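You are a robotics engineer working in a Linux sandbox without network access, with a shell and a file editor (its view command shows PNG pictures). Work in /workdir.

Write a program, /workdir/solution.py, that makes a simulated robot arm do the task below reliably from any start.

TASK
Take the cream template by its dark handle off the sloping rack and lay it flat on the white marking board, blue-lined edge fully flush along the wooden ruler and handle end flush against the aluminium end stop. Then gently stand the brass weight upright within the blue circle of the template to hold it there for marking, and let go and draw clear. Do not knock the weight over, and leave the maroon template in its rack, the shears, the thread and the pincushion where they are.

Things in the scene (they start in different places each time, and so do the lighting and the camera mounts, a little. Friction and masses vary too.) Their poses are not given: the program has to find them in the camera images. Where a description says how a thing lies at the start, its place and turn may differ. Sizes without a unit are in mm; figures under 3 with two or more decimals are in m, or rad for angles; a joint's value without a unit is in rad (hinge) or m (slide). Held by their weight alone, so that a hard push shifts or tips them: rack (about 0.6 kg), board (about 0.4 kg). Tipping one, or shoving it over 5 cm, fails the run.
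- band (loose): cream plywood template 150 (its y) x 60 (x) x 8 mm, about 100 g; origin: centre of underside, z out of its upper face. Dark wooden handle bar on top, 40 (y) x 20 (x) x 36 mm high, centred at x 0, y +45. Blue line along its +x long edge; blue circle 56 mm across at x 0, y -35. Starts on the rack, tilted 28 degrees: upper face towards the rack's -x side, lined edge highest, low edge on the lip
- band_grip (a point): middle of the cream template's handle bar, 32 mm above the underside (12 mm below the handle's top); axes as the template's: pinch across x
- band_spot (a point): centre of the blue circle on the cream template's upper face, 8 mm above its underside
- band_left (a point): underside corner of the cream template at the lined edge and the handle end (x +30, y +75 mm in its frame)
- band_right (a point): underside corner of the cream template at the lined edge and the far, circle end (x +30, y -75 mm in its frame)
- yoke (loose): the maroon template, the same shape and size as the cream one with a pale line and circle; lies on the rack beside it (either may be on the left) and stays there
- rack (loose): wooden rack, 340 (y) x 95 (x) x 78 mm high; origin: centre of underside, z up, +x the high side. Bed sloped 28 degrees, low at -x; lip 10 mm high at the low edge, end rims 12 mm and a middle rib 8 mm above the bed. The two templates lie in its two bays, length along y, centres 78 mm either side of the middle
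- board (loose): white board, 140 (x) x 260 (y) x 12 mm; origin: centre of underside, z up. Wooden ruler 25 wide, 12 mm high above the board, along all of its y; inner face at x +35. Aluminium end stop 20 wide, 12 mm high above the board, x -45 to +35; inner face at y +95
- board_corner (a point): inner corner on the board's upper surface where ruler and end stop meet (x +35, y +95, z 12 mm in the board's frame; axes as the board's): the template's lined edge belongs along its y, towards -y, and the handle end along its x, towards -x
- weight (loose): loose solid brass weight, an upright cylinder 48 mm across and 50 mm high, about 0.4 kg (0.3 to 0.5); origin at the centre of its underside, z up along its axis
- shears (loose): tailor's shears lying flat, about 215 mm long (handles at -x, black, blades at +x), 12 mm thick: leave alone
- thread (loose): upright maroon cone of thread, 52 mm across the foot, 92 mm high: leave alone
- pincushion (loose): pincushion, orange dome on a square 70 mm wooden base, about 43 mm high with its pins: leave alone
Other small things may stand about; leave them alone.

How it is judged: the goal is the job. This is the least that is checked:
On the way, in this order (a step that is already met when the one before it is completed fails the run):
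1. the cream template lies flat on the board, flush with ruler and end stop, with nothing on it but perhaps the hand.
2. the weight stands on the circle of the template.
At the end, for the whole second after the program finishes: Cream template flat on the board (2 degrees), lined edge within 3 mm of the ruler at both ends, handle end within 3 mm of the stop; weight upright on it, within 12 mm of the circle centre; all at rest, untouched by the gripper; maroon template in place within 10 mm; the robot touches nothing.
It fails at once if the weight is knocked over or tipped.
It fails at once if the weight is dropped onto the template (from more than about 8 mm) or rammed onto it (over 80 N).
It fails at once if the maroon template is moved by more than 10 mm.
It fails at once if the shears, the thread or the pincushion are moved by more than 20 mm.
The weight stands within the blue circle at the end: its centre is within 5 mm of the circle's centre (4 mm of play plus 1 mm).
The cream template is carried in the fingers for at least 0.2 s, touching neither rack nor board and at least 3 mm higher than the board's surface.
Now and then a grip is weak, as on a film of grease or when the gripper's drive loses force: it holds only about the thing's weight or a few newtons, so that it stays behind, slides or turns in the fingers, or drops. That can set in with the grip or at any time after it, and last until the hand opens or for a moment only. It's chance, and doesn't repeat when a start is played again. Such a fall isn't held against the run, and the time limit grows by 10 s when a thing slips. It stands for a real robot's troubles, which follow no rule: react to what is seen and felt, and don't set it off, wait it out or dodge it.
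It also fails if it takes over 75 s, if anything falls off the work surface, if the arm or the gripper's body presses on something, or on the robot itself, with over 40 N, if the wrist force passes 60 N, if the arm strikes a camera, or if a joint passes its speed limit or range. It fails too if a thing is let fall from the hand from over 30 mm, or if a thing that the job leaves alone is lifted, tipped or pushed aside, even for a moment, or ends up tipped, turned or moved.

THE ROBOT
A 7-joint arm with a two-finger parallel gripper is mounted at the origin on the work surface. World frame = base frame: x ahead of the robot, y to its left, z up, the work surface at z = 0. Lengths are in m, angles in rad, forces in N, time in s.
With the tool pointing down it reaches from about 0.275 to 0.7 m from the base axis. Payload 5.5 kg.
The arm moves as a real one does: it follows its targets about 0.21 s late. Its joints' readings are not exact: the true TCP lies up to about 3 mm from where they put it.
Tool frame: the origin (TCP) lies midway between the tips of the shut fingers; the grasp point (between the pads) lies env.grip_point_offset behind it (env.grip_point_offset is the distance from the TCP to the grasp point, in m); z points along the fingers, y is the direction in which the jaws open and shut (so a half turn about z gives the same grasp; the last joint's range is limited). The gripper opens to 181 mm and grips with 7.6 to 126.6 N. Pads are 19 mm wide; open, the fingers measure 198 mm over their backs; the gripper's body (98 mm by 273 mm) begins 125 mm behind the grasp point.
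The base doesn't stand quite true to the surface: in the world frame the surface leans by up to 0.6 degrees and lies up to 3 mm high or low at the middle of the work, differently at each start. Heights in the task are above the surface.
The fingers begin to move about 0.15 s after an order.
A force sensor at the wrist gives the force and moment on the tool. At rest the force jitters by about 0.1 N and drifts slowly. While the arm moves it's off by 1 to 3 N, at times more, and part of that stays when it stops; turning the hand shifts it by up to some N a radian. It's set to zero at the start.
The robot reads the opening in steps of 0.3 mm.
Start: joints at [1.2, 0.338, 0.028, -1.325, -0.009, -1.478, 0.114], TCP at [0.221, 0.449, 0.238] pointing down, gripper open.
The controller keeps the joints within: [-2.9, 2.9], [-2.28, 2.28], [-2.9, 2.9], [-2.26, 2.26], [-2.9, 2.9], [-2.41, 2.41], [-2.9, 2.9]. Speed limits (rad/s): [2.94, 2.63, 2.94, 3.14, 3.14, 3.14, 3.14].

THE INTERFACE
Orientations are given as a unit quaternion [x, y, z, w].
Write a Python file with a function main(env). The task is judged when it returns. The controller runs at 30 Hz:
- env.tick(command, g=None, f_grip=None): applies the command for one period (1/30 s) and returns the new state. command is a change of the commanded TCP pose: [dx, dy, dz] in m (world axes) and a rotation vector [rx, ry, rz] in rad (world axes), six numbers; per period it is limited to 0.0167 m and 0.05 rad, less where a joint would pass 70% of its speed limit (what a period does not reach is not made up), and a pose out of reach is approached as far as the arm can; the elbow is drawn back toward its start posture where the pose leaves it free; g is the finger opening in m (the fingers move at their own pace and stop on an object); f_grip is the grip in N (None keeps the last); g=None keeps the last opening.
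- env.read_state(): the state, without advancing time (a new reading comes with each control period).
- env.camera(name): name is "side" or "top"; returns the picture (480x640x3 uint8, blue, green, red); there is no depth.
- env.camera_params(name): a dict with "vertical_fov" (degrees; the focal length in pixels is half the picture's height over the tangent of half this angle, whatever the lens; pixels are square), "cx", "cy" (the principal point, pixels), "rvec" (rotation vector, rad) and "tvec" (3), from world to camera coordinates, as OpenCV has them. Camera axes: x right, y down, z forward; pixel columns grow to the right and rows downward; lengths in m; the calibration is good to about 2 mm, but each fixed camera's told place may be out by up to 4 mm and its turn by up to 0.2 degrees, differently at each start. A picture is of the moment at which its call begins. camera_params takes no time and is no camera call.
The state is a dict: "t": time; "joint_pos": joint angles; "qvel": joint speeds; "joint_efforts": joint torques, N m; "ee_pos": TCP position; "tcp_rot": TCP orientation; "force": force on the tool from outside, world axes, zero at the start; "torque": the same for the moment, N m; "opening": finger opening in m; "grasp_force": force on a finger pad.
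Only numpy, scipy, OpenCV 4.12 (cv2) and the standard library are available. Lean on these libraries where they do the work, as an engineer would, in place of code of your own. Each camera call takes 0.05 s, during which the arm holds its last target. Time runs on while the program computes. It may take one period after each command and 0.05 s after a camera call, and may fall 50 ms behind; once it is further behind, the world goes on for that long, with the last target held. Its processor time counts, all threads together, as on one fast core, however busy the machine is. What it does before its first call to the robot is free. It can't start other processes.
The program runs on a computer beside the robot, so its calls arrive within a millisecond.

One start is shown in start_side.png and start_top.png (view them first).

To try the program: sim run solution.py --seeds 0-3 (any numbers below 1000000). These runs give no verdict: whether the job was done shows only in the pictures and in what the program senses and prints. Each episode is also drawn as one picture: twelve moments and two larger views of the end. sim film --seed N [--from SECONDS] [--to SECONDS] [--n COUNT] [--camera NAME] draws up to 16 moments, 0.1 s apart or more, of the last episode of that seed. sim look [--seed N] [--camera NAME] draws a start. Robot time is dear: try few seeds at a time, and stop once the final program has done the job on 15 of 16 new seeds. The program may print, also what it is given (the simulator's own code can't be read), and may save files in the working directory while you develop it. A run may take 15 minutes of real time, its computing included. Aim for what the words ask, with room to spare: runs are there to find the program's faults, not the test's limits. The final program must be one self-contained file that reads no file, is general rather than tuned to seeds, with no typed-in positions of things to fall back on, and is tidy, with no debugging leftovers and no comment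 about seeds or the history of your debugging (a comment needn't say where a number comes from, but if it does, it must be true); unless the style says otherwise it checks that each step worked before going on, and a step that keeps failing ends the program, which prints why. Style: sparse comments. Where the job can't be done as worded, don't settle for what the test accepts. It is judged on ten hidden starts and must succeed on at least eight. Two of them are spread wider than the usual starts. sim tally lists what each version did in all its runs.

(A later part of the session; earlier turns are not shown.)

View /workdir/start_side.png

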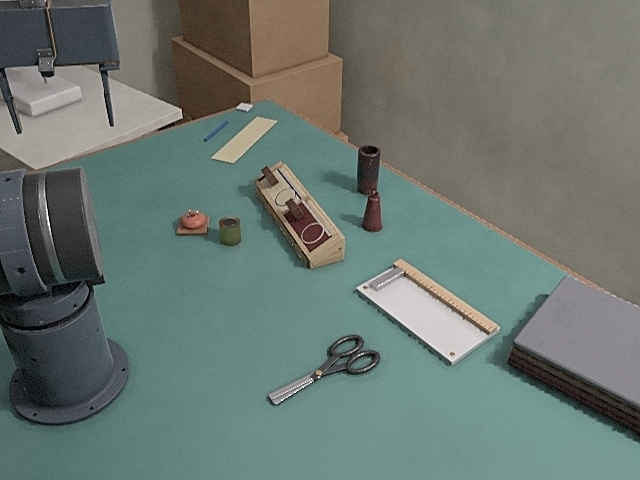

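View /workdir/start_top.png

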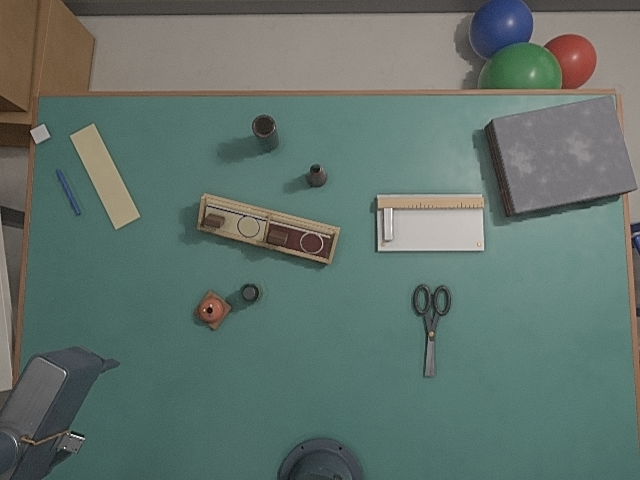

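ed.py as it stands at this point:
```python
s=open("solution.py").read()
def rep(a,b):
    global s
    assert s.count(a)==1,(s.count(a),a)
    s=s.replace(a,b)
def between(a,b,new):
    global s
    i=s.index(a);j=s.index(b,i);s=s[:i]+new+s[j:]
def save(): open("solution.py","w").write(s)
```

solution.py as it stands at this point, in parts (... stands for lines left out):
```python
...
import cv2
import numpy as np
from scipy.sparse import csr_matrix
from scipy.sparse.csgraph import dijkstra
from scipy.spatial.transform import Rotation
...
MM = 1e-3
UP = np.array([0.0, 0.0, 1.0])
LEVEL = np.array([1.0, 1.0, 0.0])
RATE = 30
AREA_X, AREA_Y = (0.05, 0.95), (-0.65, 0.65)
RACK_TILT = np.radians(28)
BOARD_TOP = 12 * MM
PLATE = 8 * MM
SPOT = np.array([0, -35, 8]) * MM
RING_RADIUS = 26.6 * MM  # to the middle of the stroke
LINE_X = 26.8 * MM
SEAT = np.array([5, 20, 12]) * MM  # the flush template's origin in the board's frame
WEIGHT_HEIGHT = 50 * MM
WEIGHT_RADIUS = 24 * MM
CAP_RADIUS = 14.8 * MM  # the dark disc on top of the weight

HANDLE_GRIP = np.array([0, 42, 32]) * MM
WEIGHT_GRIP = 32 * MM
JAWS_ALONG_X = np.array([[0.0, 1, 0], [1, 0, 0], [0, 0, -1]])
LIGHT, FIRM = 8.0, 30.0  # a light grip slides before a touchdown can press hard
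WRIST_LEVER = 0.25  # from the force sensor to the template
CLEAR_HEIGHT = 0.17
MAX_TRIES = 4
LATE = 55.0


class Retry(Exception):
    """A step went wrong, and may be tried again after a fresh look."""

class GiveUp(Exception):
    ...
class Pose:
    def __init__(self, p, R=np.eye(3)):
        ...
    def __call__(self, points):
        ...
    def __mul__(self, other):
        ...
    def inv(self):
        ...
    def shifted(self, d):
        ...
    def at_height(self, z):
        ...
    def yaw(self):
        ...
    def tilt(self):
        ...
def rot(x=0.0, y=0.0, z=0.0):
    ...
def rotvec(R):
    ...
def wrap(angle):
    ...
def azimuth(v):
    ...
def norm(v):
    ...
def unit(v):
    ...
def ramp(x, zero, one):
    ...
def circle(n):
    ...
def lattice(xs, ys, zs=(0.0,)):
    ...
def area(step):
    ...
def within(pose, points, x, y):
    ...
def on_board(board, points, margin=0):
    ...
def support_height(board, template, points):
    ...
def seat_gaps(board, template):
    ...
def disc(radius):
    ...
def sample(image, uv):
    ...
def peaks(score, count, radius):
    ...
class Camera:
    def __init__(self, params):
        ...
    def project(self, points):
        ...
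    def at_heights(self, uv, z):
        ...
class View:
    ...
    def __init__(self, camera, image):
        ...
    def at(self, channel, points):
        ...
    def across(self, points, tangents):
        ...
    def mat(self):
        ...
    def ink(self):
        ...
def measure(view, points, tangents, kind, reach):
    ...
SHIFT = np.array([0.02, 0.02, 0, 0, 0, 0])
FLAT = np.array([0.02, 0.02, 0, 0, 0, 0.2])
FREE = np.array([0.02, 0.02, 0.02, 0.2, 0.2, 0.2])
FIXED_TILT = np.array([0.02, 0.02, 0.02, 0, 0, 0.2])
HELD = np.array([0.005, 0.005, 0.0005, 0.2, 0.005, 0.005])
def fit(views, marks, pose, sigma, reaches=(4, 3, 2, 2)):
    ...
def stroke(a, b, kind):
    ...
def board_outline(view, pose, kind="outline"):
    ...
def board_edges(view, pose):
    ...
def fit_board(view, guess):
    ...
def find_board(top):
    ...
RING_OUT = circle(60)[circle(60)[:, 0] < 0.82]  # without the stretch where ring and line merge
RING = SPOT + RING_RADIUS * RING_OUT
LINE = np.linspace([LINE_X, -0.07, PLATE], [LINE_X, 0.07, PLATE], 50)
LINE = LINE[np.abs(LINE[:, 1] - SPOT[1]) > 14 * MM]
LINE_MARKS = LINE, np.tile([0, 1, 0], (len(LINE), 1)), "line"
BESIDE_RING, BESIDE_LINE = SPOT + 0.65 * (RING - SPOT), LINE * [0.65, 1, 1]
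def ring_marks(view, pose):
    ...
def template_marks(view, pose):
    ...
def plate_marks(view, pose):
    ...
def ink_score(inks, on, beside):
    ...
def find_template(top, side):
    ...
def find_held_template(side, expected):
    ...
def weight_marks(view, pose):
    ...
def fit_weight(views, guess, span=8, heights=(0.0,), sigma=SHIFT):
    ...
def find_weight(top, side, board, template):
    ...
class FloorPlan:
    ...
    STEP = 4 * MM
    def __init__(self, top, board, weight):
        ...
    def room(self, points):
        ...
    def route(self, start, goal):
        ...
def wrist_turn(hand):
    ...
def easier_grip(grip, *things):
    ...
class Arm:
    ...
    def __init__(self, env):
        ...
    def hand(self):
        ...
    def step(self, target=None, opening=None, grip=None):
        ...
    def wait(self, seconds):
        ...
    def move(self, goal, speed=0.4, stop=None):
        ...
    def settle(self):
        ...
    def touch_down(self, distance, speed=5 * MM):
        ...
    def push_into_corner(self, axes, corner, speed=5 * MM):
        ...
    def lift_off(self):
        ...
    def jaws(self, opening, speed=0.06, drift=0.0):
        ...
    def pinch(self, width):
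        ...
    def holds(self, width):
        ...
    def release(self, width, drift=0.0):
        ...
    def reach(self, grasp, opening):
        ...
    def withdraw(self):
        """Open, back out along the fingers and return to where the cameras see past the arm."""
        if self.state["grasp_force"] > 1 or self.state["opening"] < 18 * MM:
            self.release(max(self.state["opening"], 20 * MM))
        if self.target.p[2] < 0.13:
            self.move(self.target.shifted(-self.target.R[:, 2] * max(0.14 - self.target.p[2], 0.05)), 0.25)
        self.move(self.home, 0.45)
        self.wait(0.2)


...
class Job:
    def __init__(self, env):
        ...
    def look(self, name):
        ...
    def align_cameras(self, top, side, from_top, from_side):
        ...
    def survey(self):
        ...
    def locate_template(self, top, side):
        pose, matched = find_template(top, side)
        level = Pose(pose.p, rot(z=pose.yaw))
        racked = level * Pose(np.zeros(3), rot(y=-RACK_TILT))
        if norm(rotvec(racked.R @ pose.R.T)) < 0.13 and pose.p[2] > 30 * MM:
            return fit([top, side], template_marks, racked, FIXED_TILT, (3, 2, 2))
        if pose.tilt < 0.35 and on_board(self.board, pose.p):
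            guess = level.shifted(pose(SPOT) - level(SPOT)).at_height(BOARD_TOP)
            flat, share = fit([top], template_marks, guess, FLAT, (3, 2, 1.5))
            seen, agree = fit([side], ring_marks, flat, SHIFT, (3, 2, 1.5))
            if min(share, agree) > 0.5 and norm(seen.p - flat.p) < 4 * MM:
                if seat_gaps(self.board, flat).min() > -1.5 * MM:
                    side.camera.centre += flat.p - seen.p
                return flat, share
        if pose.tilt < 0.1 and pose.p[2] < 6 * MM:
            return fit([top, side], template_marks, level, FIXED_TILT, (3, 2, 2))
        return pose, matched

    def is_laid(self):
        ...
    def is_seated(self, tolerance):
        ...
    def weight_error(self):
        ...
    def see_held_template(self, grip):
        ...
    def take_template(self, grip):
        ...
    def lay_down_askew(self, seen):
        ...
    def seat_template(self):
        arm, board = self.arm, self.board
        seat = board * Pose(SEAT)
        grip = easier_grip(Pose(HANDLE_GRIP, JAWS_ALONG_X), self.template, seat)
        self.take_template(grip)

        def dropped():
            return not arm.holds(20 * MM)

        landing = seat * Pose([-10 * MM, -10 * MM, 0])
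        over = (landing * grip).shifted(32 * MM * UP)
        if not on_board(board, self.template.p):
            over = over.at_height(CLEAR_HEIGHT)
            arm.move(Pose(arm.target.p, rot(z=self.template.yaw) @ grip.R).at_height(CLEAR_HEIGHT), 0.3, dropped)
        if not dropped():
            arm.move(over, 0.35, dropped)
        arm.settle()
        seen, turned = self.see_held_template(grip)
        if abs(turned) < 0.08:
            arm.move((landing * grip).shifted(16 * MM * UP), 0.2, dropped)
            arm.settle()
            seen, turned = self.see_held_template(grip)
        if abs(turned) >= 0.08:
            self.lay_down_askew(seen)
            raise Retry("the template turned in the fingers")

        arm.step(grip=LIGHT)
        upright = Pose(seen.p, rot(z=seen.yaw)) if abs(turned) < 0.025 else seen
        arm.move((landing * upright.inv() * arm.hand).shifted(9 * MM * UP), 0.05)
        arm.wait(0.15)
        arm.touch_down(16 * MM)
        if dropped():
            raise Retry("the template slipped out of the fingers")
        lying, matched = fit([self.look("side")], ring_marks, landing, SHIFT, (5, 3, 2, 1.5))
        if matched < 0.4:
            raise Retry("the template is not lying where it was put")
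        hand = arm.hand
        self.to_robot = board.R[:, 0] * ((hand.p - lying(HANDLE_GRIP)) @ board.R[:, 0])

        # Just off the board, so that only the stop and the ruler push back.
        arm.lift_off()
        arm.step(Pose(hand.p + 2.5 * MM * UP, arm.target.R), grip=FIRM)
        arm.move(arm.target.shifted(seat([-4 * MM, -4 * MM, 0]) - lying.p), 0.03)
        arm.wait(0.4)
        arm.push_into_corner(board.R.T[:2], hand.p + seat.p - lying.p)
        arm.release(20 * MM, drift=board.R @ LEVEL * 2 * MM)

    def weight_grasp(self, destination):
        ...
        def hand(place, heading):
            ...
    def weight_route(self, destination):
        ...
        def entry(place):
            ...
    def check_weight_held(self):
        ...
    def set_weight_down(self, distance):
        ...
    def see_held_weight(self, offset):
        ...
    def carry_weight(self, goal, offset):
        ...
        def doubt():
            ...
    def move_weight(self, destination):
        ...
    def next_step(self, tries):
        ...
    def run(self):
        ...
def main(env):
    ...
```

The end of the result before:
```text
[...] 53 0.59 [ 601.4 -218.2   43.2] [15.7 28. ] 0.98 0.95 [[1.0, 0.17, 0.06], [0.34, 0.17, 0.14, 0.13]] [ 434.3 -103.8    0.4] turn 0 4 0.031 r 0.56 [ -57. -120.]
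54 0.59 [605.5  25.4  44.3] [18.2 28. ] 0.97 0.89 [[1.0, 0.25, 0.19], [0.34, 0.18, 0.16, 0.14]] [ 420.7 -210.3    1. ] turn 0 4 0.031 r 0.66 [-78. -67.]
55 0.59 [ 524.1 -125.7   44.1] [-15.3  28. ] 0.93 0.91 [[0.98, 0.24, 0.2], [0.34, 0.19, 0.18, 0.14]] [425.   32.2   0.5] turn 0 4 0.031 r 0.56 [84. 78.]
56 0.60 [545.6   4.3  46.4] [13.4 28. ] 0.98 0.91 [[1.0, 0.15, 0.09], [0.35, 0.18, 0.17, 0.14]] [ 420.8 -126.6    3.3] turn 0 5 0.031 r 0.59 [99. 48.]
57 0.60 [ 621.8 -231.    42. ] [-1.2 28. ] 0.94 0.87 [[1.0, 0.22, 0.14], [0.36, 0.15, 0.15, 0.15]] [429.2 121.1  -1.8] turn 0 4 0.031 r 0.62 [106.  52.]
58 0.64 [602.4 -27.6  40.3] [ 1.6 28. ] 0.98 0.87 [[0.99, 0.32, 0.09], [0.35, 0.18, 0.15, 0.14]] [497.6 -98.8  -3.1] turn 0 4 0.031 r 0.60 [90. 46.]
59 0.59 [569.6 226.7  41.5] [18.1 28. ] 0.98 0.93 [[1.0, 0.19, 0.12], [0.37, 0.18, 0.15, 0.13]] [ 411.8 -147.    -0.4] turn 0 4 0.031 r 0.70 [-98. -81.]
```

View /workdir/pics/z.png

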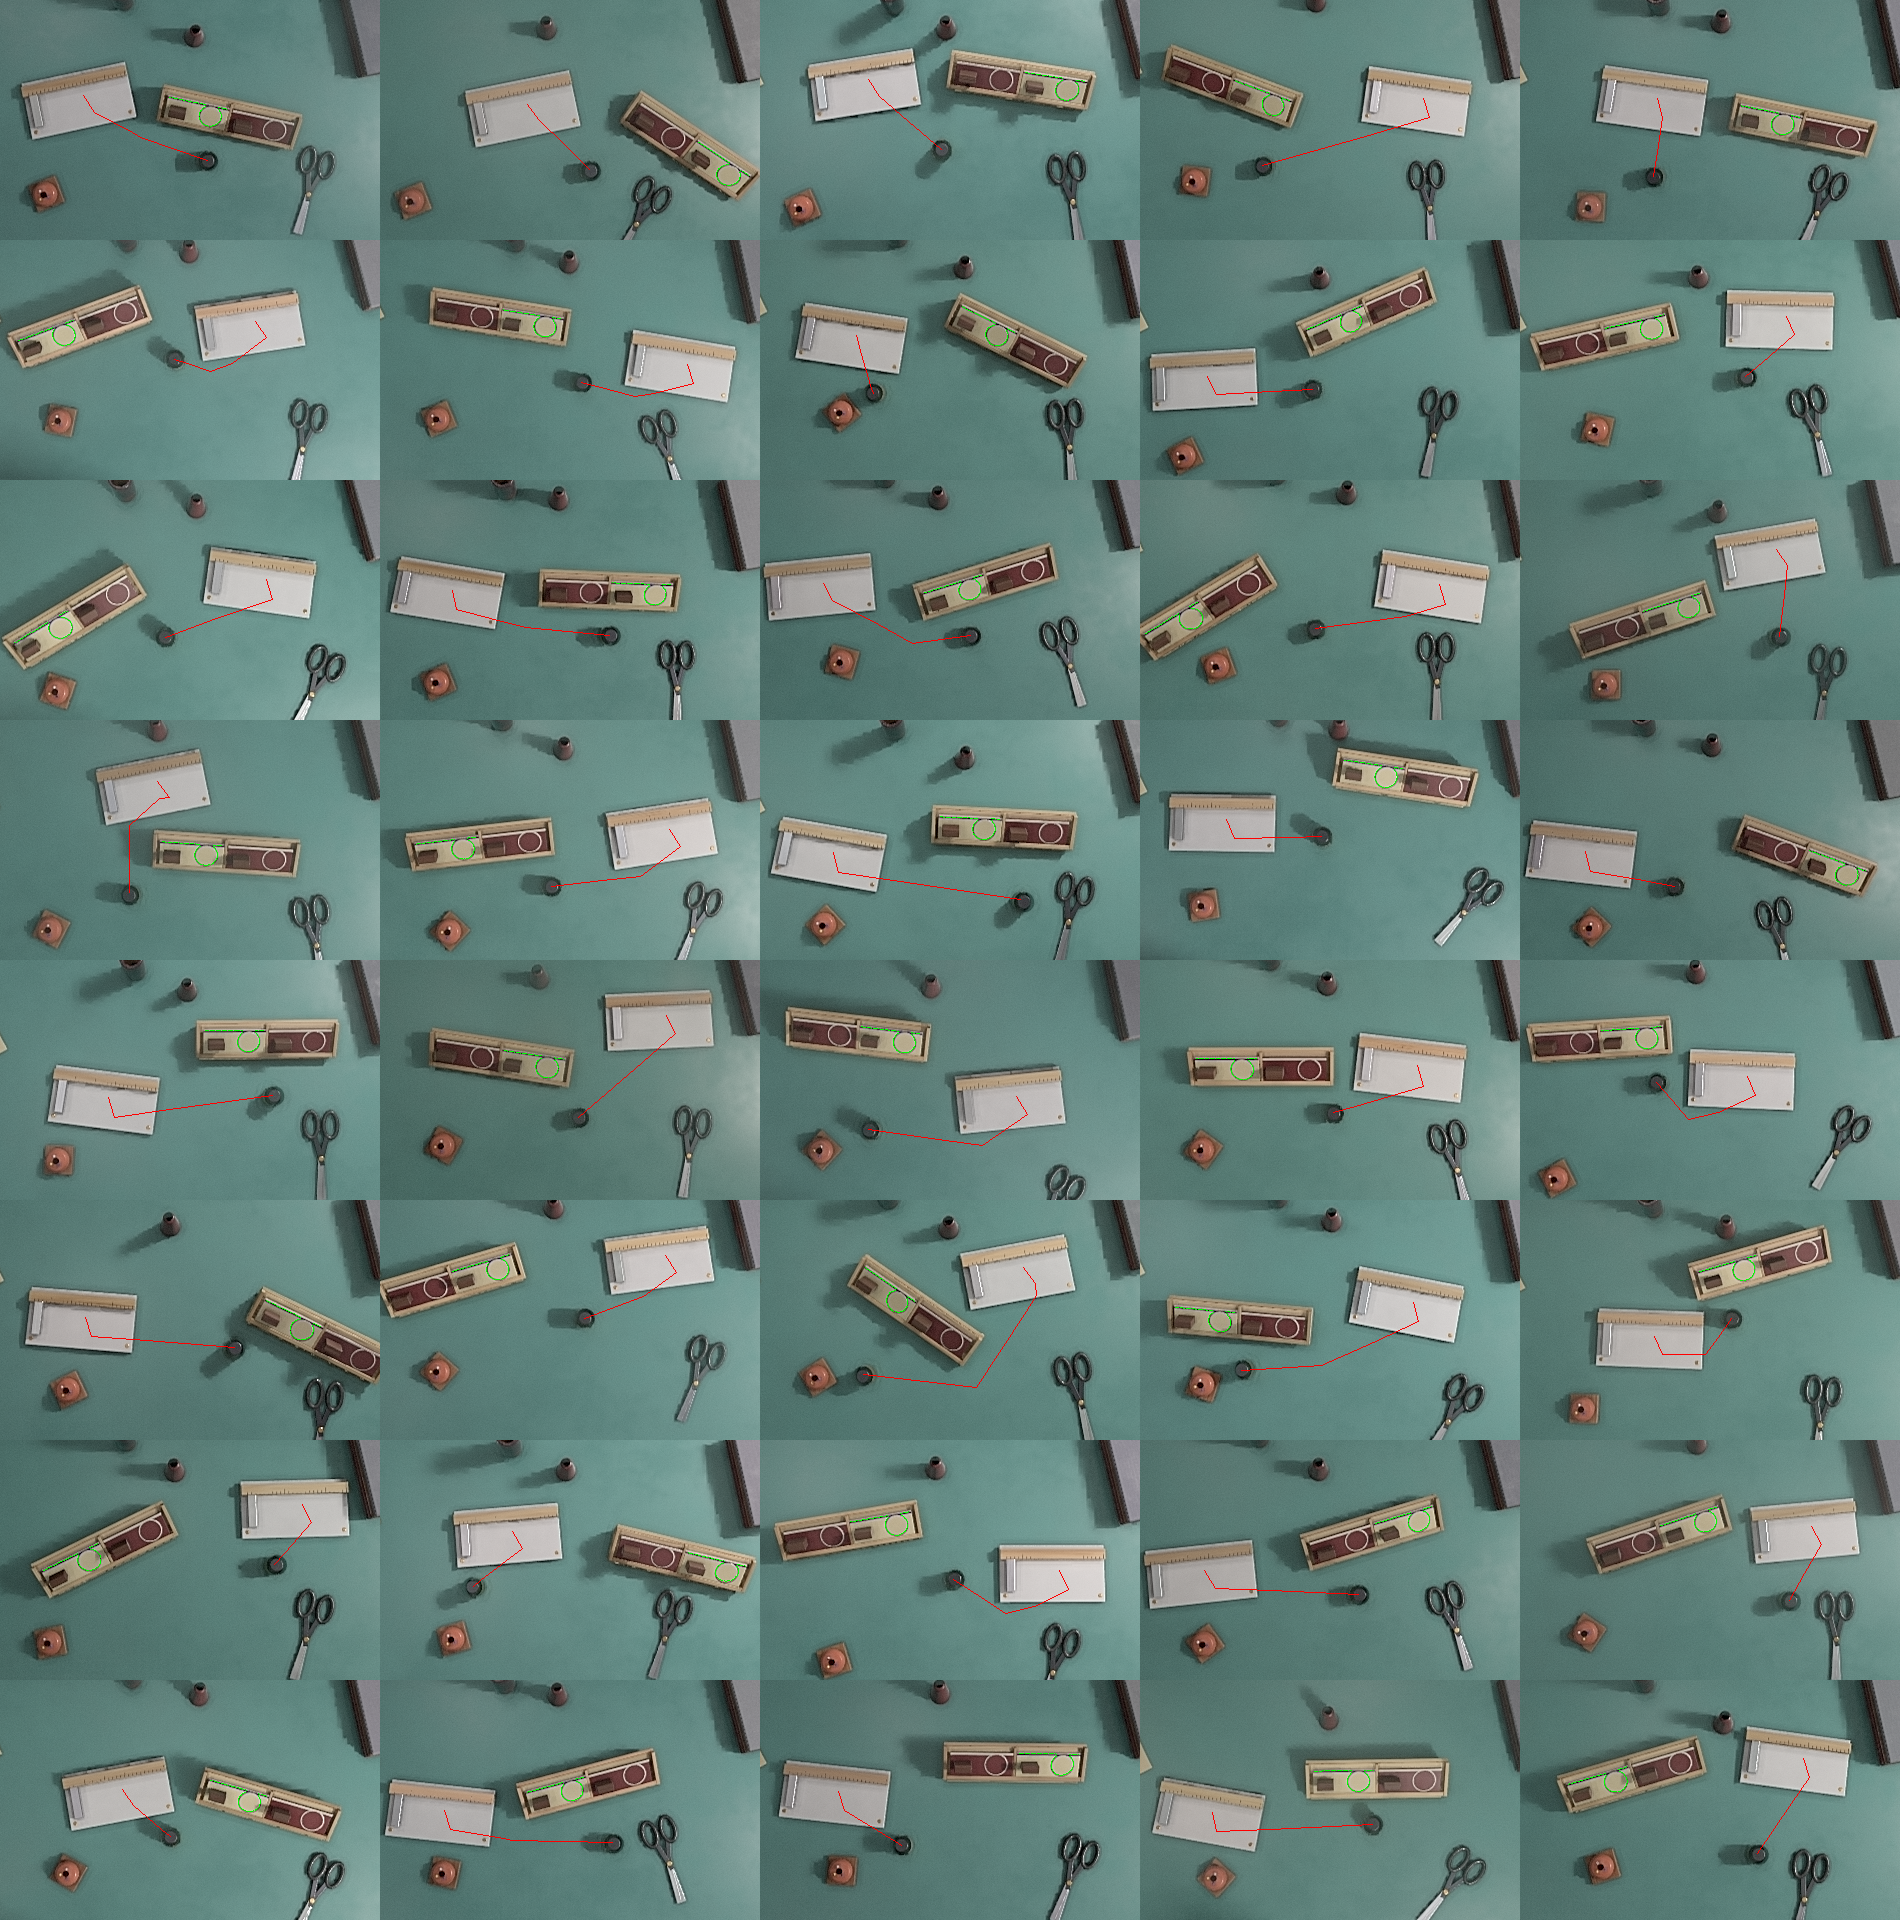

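```bash
cd /workdir; python3 - <<'E'
from ed import *
import ed
rep("< 0.13 and pose.p[2] > 30 * MM:","< (0.2 if self.plan else 0.4) and 30 * MM < pose.p[2] < 58 * MM:")
rep("            over = over.at_height(CLEAR_HEIGHT)\n","            over = Pose(over.p * min(1, HIGH_REACH / norm(over.p[:2])), over.R).at_height(CLEAR_HEIGHT)\n")
rep("CLEAR_HEIGHT = 0.17\n","CLEAR_HEIGHT, HIGH_REACH = 0.17, 0.69\n")
rep("        self.move(self.home, 0.45)\n        self.wait(0.2)\n","        self.move(self.home, 0.45)\n        self.settle()\n")
ed.save()
E
cat solution.py dbg_tail.py > dbg.py; for s in 50 35 51 47 27 3; do sim run dbg.py --seeds $s | grep -v -E "drawn|^1 run" & [ $s = 51 ] && wait; done; wait
```

```text
seed 51: ran (37.24 s, 1.26 s of it while the program computed)
  peaks (forces smoothed over 0.04 s; joint_speed as a share of its limit): {'wrist_N': 13.46, 'joint_speed': 0.57}
  printed:
      0.0 survey board [604.4 142.7  -0. ] 5.7 tmpl [ 528.7 -358.5   47.4] tilt 28.0 gaps [112.  158.1 523.  506.7] w [474.4 220.8  -1.4] err 616.8
      7.8 find_held_template [-0.5  5.4 -8.9] [ 1.8  0.  -0.4] m 1.00
      10.7 find_held_template [-4.1 -2.  -0. ] [ 0.3  0.  -0. ] m 0.67
      11.9 find_held_template [-4.5 -1.6  0. ] [ 0.4  0.  -0. ] m 0.83
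      14.4 touch_down True F [-3.2  0.2 12.4]
      17.2 push_into_corner past [1.5 1.6]
      21.6 survey board [605.5 146.1   0. ] 5.0 tmpl [609.  166.7  12. ] tilt 0.0 gaps [-0.2 -0.4 -0.3 -0.2] w [474.2 220.5  -1.1] err 165.3
      26.3 weight [-3.2  1.9 -0. ] m 0.87
      27.2 weight [ 0.  -0.3 -0. ] m 0.88
      27.2 weight [ 0.  -0.3 -0. ] m 0.88
      28.0 weight [-0.8 -1.3  1. ] m 0.90
      28.0 weight [-0.   0.1 -0. ] m 0.89
      29.8 weight [ 1.9  2.9 -3. ] m 0.86
      29.8 weight [-0.9 -0.9 -0. ] m 0.88
      32.3 touch_down True F [-4.5  0.9 11. ]
      32.3 weight [ 1.4  0.9 -0. ] m 0.93
      35.5 survey board [605.5 146.1   0. ] 5.0 tmpl [608.9 166.8  12. ] tilt 0.0 gaps [ 0.1 -0.5 -0.5 -0.2] w [613.8 133.3  20. ] err 2.2
    Done: gaps at ruler and stop [ 0.1 -0.5 -0.5 -0.2] mm, weight 2.2 mm off centre
      key 48ada37a to_robot [1.8 0.2 0. ]
seed 50: ran (62.23 s, 1.77 s of it while the program computed)
  peaks (forces smoothed over 0.04 s; joint_speed as a share of its limit): {'wrist_N': 18.28, 'joint_speed': 0.63}
  printed:
      0.0 survey board [ 657.3 -280.5   -0. ] 1.5 tmpl [516.7 243.   45.7] tilt 28.0 gaps [ 169.8  106.6 -511.  -488.7] w [ 518.6 -228.2    1.1] err 441.3
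      7.2 find_held_template [-4.2 -4.4 -0. ] [ 0.1  0.  -0. ] m 0.84
      11.2 find_held_template [-7.2 -2.2 -0. ] [ 1.1  0.1 -0. ] m 0.83
      12.4 find_held_template [-2.7  0.9 -3. ] [1.3 0.  0. ] m 0.82
      15.2 touch_down True F [ 0.2  2.7 13.5]
      18.0 push_into_corner past [1.1 1.1]
      22.2 survey board [ 658.4 -278.3   -0. ] 0.9 tmpl [ 662.8 -258.3   12. ] tilt 0.0 gaps [ 1.6 -1.  -0.5  0.6] w [ 518.6 -228.3    1. ] err 160.3
      29.2 find_held_template [-2.8 -0.  -0. ] [-0.1  0.1 -0. ] m 0.85
      29.9 find_held_template [-2.3  0.3 -0. ] [-0.1  0.1  0. ] m 0.83
      30.7 find_held_template [-2.3  0.2 -0. ] [-0.1  0.1  0. ] m 0.84
      33.5 touch_down True F [ 0.4  2.8 16.3]
      36.9 push_into_corner past [1.5 1.5]
      41.1 survey board [ 660.3 -276.1   -0. ] 0.7 tmpl [ 665.2 -256.2   12. ] tilt 0.0 gaps [-0.8  0.4  0.4 -0.1] w [ 518.6 -228.3    1.1] err 160.8
      46.9 weight [ 0.9  0.9 -0. ] m 0.86
      47.8 weight [ 2.9  2.9 -4. ] m 0.85
      47.8 weight [-0.3 -0.4 -0. ] m 0.86
      48.6 weight [ 2.   2.3 -3. ] m 0.93
      48.6 weight [-0.5  0.1 -0. ] m 0.94
      50.4 weight [-0.3  1.  -2. ] m 0.88
      50.4 weight [-2.3 -0.4 -0. ] m 0.89
      51.1 weight [-3.4 -1.2  1. ] m 0.94
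      51.1 weight [-2.4 -0.5 -0. ] m 0.94
      53.6 touch_down True F [-2.   3.3 14.6]
      53.6 weight [-1.9 -0.5 -0. ] m 0.88
      56.5 touch_down True F [-0.9  1.7 12.1]
      56.5 weight [-1.1  0.4 -0. ] m 0.85
      60.5 survey board [ 660.3 -276.2   -0. ] 0.7 tmpl [ 664.7 -256.1   12. ] tilt 0.0 gaps [-0.9  1.6  0.5 -0.5] w [ 665.5 -290.6   20. ] err 1.0
    Done: gaps at ruler and stop [-0.9  1.6  0.5 -0.5] mm, weight 1.0 mm off centre
      key adcd5cc0 to_robot [ 2.8  0.  -0. ]
seed 35: ran (61.6 s, 2.08 s of it while the program computed)
  peaks (forces smoothed over 0.04 s; joint_speed as a share of its limit): {'wrist_N': 37.14, 'joint_speed': 0.63}
  printed:
      0.0 survey board [676.5  79.9  -0. ] 10.3 tmpl [509.1 -13.   46.1] tilt 28.0 gaps [171.3 210.   91.   77.3] w [415.8 134.6   1.3] err 208.4
      6.2 find_held_template [-2. -5.  3.] [-0.2  0.  -0.2] m 0.99
      10.2 find_held_template [-8.2 -4.7 -0.1] [ 0.7 -0.  -0. ] m 0.83
      11.7 find_held_template [-6.9 -2.9 -0. ] [ 1.1 -0.  -0.1] m 0.82
      14.1 touch_down True F [-2.7  0.5 14.2]
      16.8 push_into_corner past [0.6 1. ]
      20.1 survey board [677.6  82.5   0. ] 10.0 tmpl [679.2 103.5  12. ] tilt 0.0 gaps [-0.4 -0.1 -0.3 -0.4] w [415.5 134.2   1.6] err 278.1
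      25.1 weight [ 0.4  0.6 -0. ] m 0.86
      FORCE settle.wait 25.81 [-3.2  8.1 28.7]
    26.0 s, trying to stand the weight on the circle: the weight slipped out of the fingers
      28.8 survey board [677.6  82.5   0. ] 10.0 tmpl [679.2 103.5  12. ] tilt 0.0 gaps [-0.5 -0.1 -0.3 -0.4] w [422.3 126.8   2.6] err 269.8
      33.8 weight [ 0.2  0.1 -0. ] m 0.92
      34.7 weight [-0.2 -0.3 -2. ] m 0.86
      34.7 weight [-1.8 -2.8 -0. ] m 0.88
      36.3 weight [-1.3  0.7 -4. ] m 0.90
      36.3 weight [-4.7 -4.5 -0. ] m 0.89
      38.5 weight [-0.4  2.7 -6. ] m 0.88
      38.5 weight [-6.6 -4.3 -0. ] m 0.89
      40.3 touch_down True F [-3.5  1.5 16.7]
      40.3 weight [ 6.9  8.3 -0. ] m 0.88
      43.5 touch_down True F [-0.7  1.4  3.8]
      43.5 weight [-0.1 -0.9 -0. ] m 0.89
      47.0 survey board [681.5  83.7   0. ] 10.4 tmpl [683.1 104.7  12. ] tilt 0.0 gaps [-0.4 -0.4 -0.4 -0.3] w [685.7  68.5  20. ] err 4.2
      52.2 weight [-2.1  0.8 -0. ] m 0.88
      52.9 weight [ 3.2  3.4 -3. ] m 0.85
      52.9 weight [-0.  -0.1 -0. ] m 0.81
      53.6 weight [ 2.4  1.5 -2. ] m 0.83
      53.6 weight [ 0.3 -0.9 -0. ] m 0.83
      56.4 touch_down True F [-1.7 -1.8  7.2]
      56.4 weight [-0.8  0.7 -0. ] m 0.89
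      59.9 survey board [681.5  83.7   0. ] 10.4 tmpl [683.1 104.8  12. ] tilt 0.0 gaps [-0.4 -0.3 -0.4 -0.4] w [689.4  71.6  20. ] err 1.2
    Done: gaps at ruler and stop [-0.4 -0.3 -0.4 -0.4] mm, weight 1.2 mm off centre
      key 05c62e0f to_robot [2.  0.4 0. ]
seed 27: ran (39.13 s, 1.34 s of it while the program computed)
  peaks (forces smoothed over 0.04 s; joint_speed as a share of its limit): {'wrist_N': 23.58, 'joint_speed': 0.62}
  printed:
      0.0 survey board [570.8 242.8   0. ] -7.5 tmpl [598.2 -87.4  41.8] tilt 28.0 gaps [-83.6 -37.9 355.3 339.3] w [433.9 179.7  -0.5] err 334.7
      6.5 find_held_template [-2.8 -3.1  2.8] [ 0.5  0.  -0.2] m 0.93
      8.7 find_held_template [  2.9  50.7 -23.8] [61.4 -0.   0. ] m 0.13
      9.9 find_held_template [-1.3  0.2 -0. ] [ 1.3  0.  -0.1] m 0.87
      12.6 touch_down True F [-1.1  1.2  7.2]
      15.8 push_into_corner past [1.9 0.8]
      18.8 survey board [573.8 243.6   0. ] -7.8 tmpl [582.4 262.9  12. ] tilt 0.0 gaps [-0.7 -0.9 -0.4 -0.3] w [433.8 179.6  -0.5] err 153.2
      23.6 weight [ 0.3 -0.7 -0. ] m 0.82
      24.6 weight [-2.  -3.7 -2. ] m 0.80
      24.6 weight [-3.6 -6.3 -0. ] m 0.79
      26.0 weight [ 0.5  2.  -6. ] m 0.90
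      26.0 weight [-4.4 -6.1 -0. ] m 0.88
      27.5 weight [ 0.1  0.9 -6. ] m 0.82
      27.5 weight [-5.8 -7.5 -0. ] m 0.83
      FORCE touch_down.wait 28.45 [-9.2 -1.7 20.4]
      28.5 touch_down True F [-9.3 -1.4 20.3]
      28.5 weight [ 6.   7.6 -0. ] m 0.87
      FORCE g.touch_down 31.37 [-3.2  2.  22.4]
      31.5 touch_down True F [-5.8 -0.1 22.9]
      31.5 weight [ 1.4  0.9 -0. ] m 0.89
      34.4 touch_down True F [-3.1 -0.6  6.6]
      34.4 weight [ 0.4 -0.2 -0. ] m 0.87
      37.4 survey board [573.9 243.6   0. ] -7.8 tmpl [582.4 262.7  12. ] tilt 0.0 gaps [-0.7 -1.  -0.1  0. ] w [578.  228.9  20. ] err 1.0
    Done: gaps at ruler and stop [-0.7 -1.  -0.1  0. ] mm, weight 1.0 mm off centre
      key df89857f to_robot [ 0.8 -0.1  0. ]
seed 3: ran (43.99 s, 1.31 s of it while the program computed)
  peaks (forces smoothed over 0.04 s; joint_speed as a share of its limit): {'wrist_N': 16.31, 'joint_speed': 0.69}
  printed:
      0.0 survey board [547.7 257.   -0. ] -8.6 tmpl [592.4 -71.5  45.9] tilt 28.0 gaps [ -44.5 -118.2  334.8  360.9] w [412.  101.5   0.7] err 285.4
      8.2 find_held_template [ 0.7  0.1 -0. ] [-0.2  0.1 -0. ] m 0.88
      10.6 find_held_template [-2.6 -6.6 -0.1] [ 0.1  0.  -0. ] m 0.92
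      11.9 find_held_template [-1.8 -5.2 -0.1] [ 0.2  0.  -0. ] m 0.71
      14.0 touch_down True F [-3.3  0.2 13.6]
      17.4 push_into_corner past [2.5 2.4]
      20.2 survey board [551.  258.1   0. ] -9.3 tmpl [559.1 277.1  12. ] tilt 0.0 gaps [ 0.   0.  -0.1 -0.1] w [411.6 101.5   1.1] err 200.9
      26.4 weight [ 0.9 -2.2 -0. ] m 0.92
      27.4 weight [ 0.9  3.  -3. ] m 0.82
      27.4 weight [-1.4 -0.8 -0. ] m 0.82
      28.1 weight [-0.2  0.  -1. ] m 0.84
      28.1 weight [-1.  -1.2 -0. ] m 0.85
      30.0 weight [ 0.9  2.9 -5. ] m 0.82
      30.0 weight [-3.9 -4.1 -0. ] m 0.80
      31.7 touch_down True F [-0.5 -1.4  4.7]
      31.7 weight [ 7.8  7.7 -0. ] m 0.87
      35.2 touch_down True F [ 0.3  0.3 -0. ]
      35.2 weight [-1. -3. -0.] m 0.83
      38.3 touch_down True F [0.1 0.8 1.4]
      38.3 weight [ 1.5 -0.1 -0. ] m 0.85
      42.3 survey board [551.1 258.    0. ] -9.2 tmpl [559.1 276.9  12. ] tilt 0.0 gaps [0.2 0.1 0.  0.1] w [554.9 243.1  20. ] err 1.6
    Done: gaps at ruler and stop [0.2 0.1 0.  0.1] mm, weight 1.6 mm off centre
      key 7f739aa5 to_robot [ 0.1 -0.   0. ]
seed 47: ran (42.43 s, 1.37 s of it while the program computed)
  peaks (forces smoothed over 0.04 s; joint_speed as a share of its limit): {'wrist_N': 17.26, 'joint_speed': 0.45}
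  printed:
      0.0 survey board [ 641.3 -175.7   -0. ] 9.1 tmpl [595.1 143.7  41.4] tilt 28.0 gaps [ -42.    64.6 -261.6 -299.2] w [399.4 201.7  -1.1] err 197.7
      6.0 find_held_template [-1.3 -2.1 -0.2] [-1.7 -0.  -0.1] m 0.84
      10.3 find_held_template [ 0.1 -3.   2.8] [ 0.5  0.1 -0. ] m 0.79
      11.5 find_held_template [ 3.7 -0.5 -0. ] [ 1.   0.1 -0. ] m 0.79
      14.5 touch_down True F [1.  1.3 7.5]
      17.4 push_into_corner past [0.6 0.6]
      21.0 survey board [ 642.1 -174.4    0. ] 8.8 tmpl [ 644.2 -153.9   12. ] tilt 0.0 gaps [ 0.  -0.5 -0.   0.2] w [399.1 201.6  -0.7] err 464.1
      25.7 weight [-1.3  0.4 -0. ] m 0.84
      26.6 weight [ 0.5 -0.2 -0. ] m 0.91
      26.6 weight [ 0.5 -0.2 -0. ] m 0.91
      30.0 weight [-0.8  0.1  1. ] m 0.94
      30.0 weight [ 0.  1. -0.] m 0.94
      31.8 weight [ 2.2  3.3 -3. ] m 0.91
      31.8 weight [-0.9  0.7 -0. ] m 0.91
      34.1 touch_down True F [-3.5  3.5 12.7]
      34.1 weight [ 2.1  0.9 -0. ] m 0.91
      36.9 touch_down True F [-2.5  1.7  8. ]
      36.9 weight [ 0.9  0.3 -0. ] m 0.87
      40.7 survey board [ 642.1 -174.4    0. ] 8.8 tmpl [ 644.  -153.8   12. ] tilt 0.0 gaps [ 0.1 -0.3 -0.1  0. ] w [ 650.6 -188.3   20. ] err 1.1
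    Done: gaps at ruler and stop [ 0.1 -0.3 -0.1  0. ] mm, weight 1.1 mm off centre
      key 73f3610f to_robot [-3.2 -0.5 -0. ]
```

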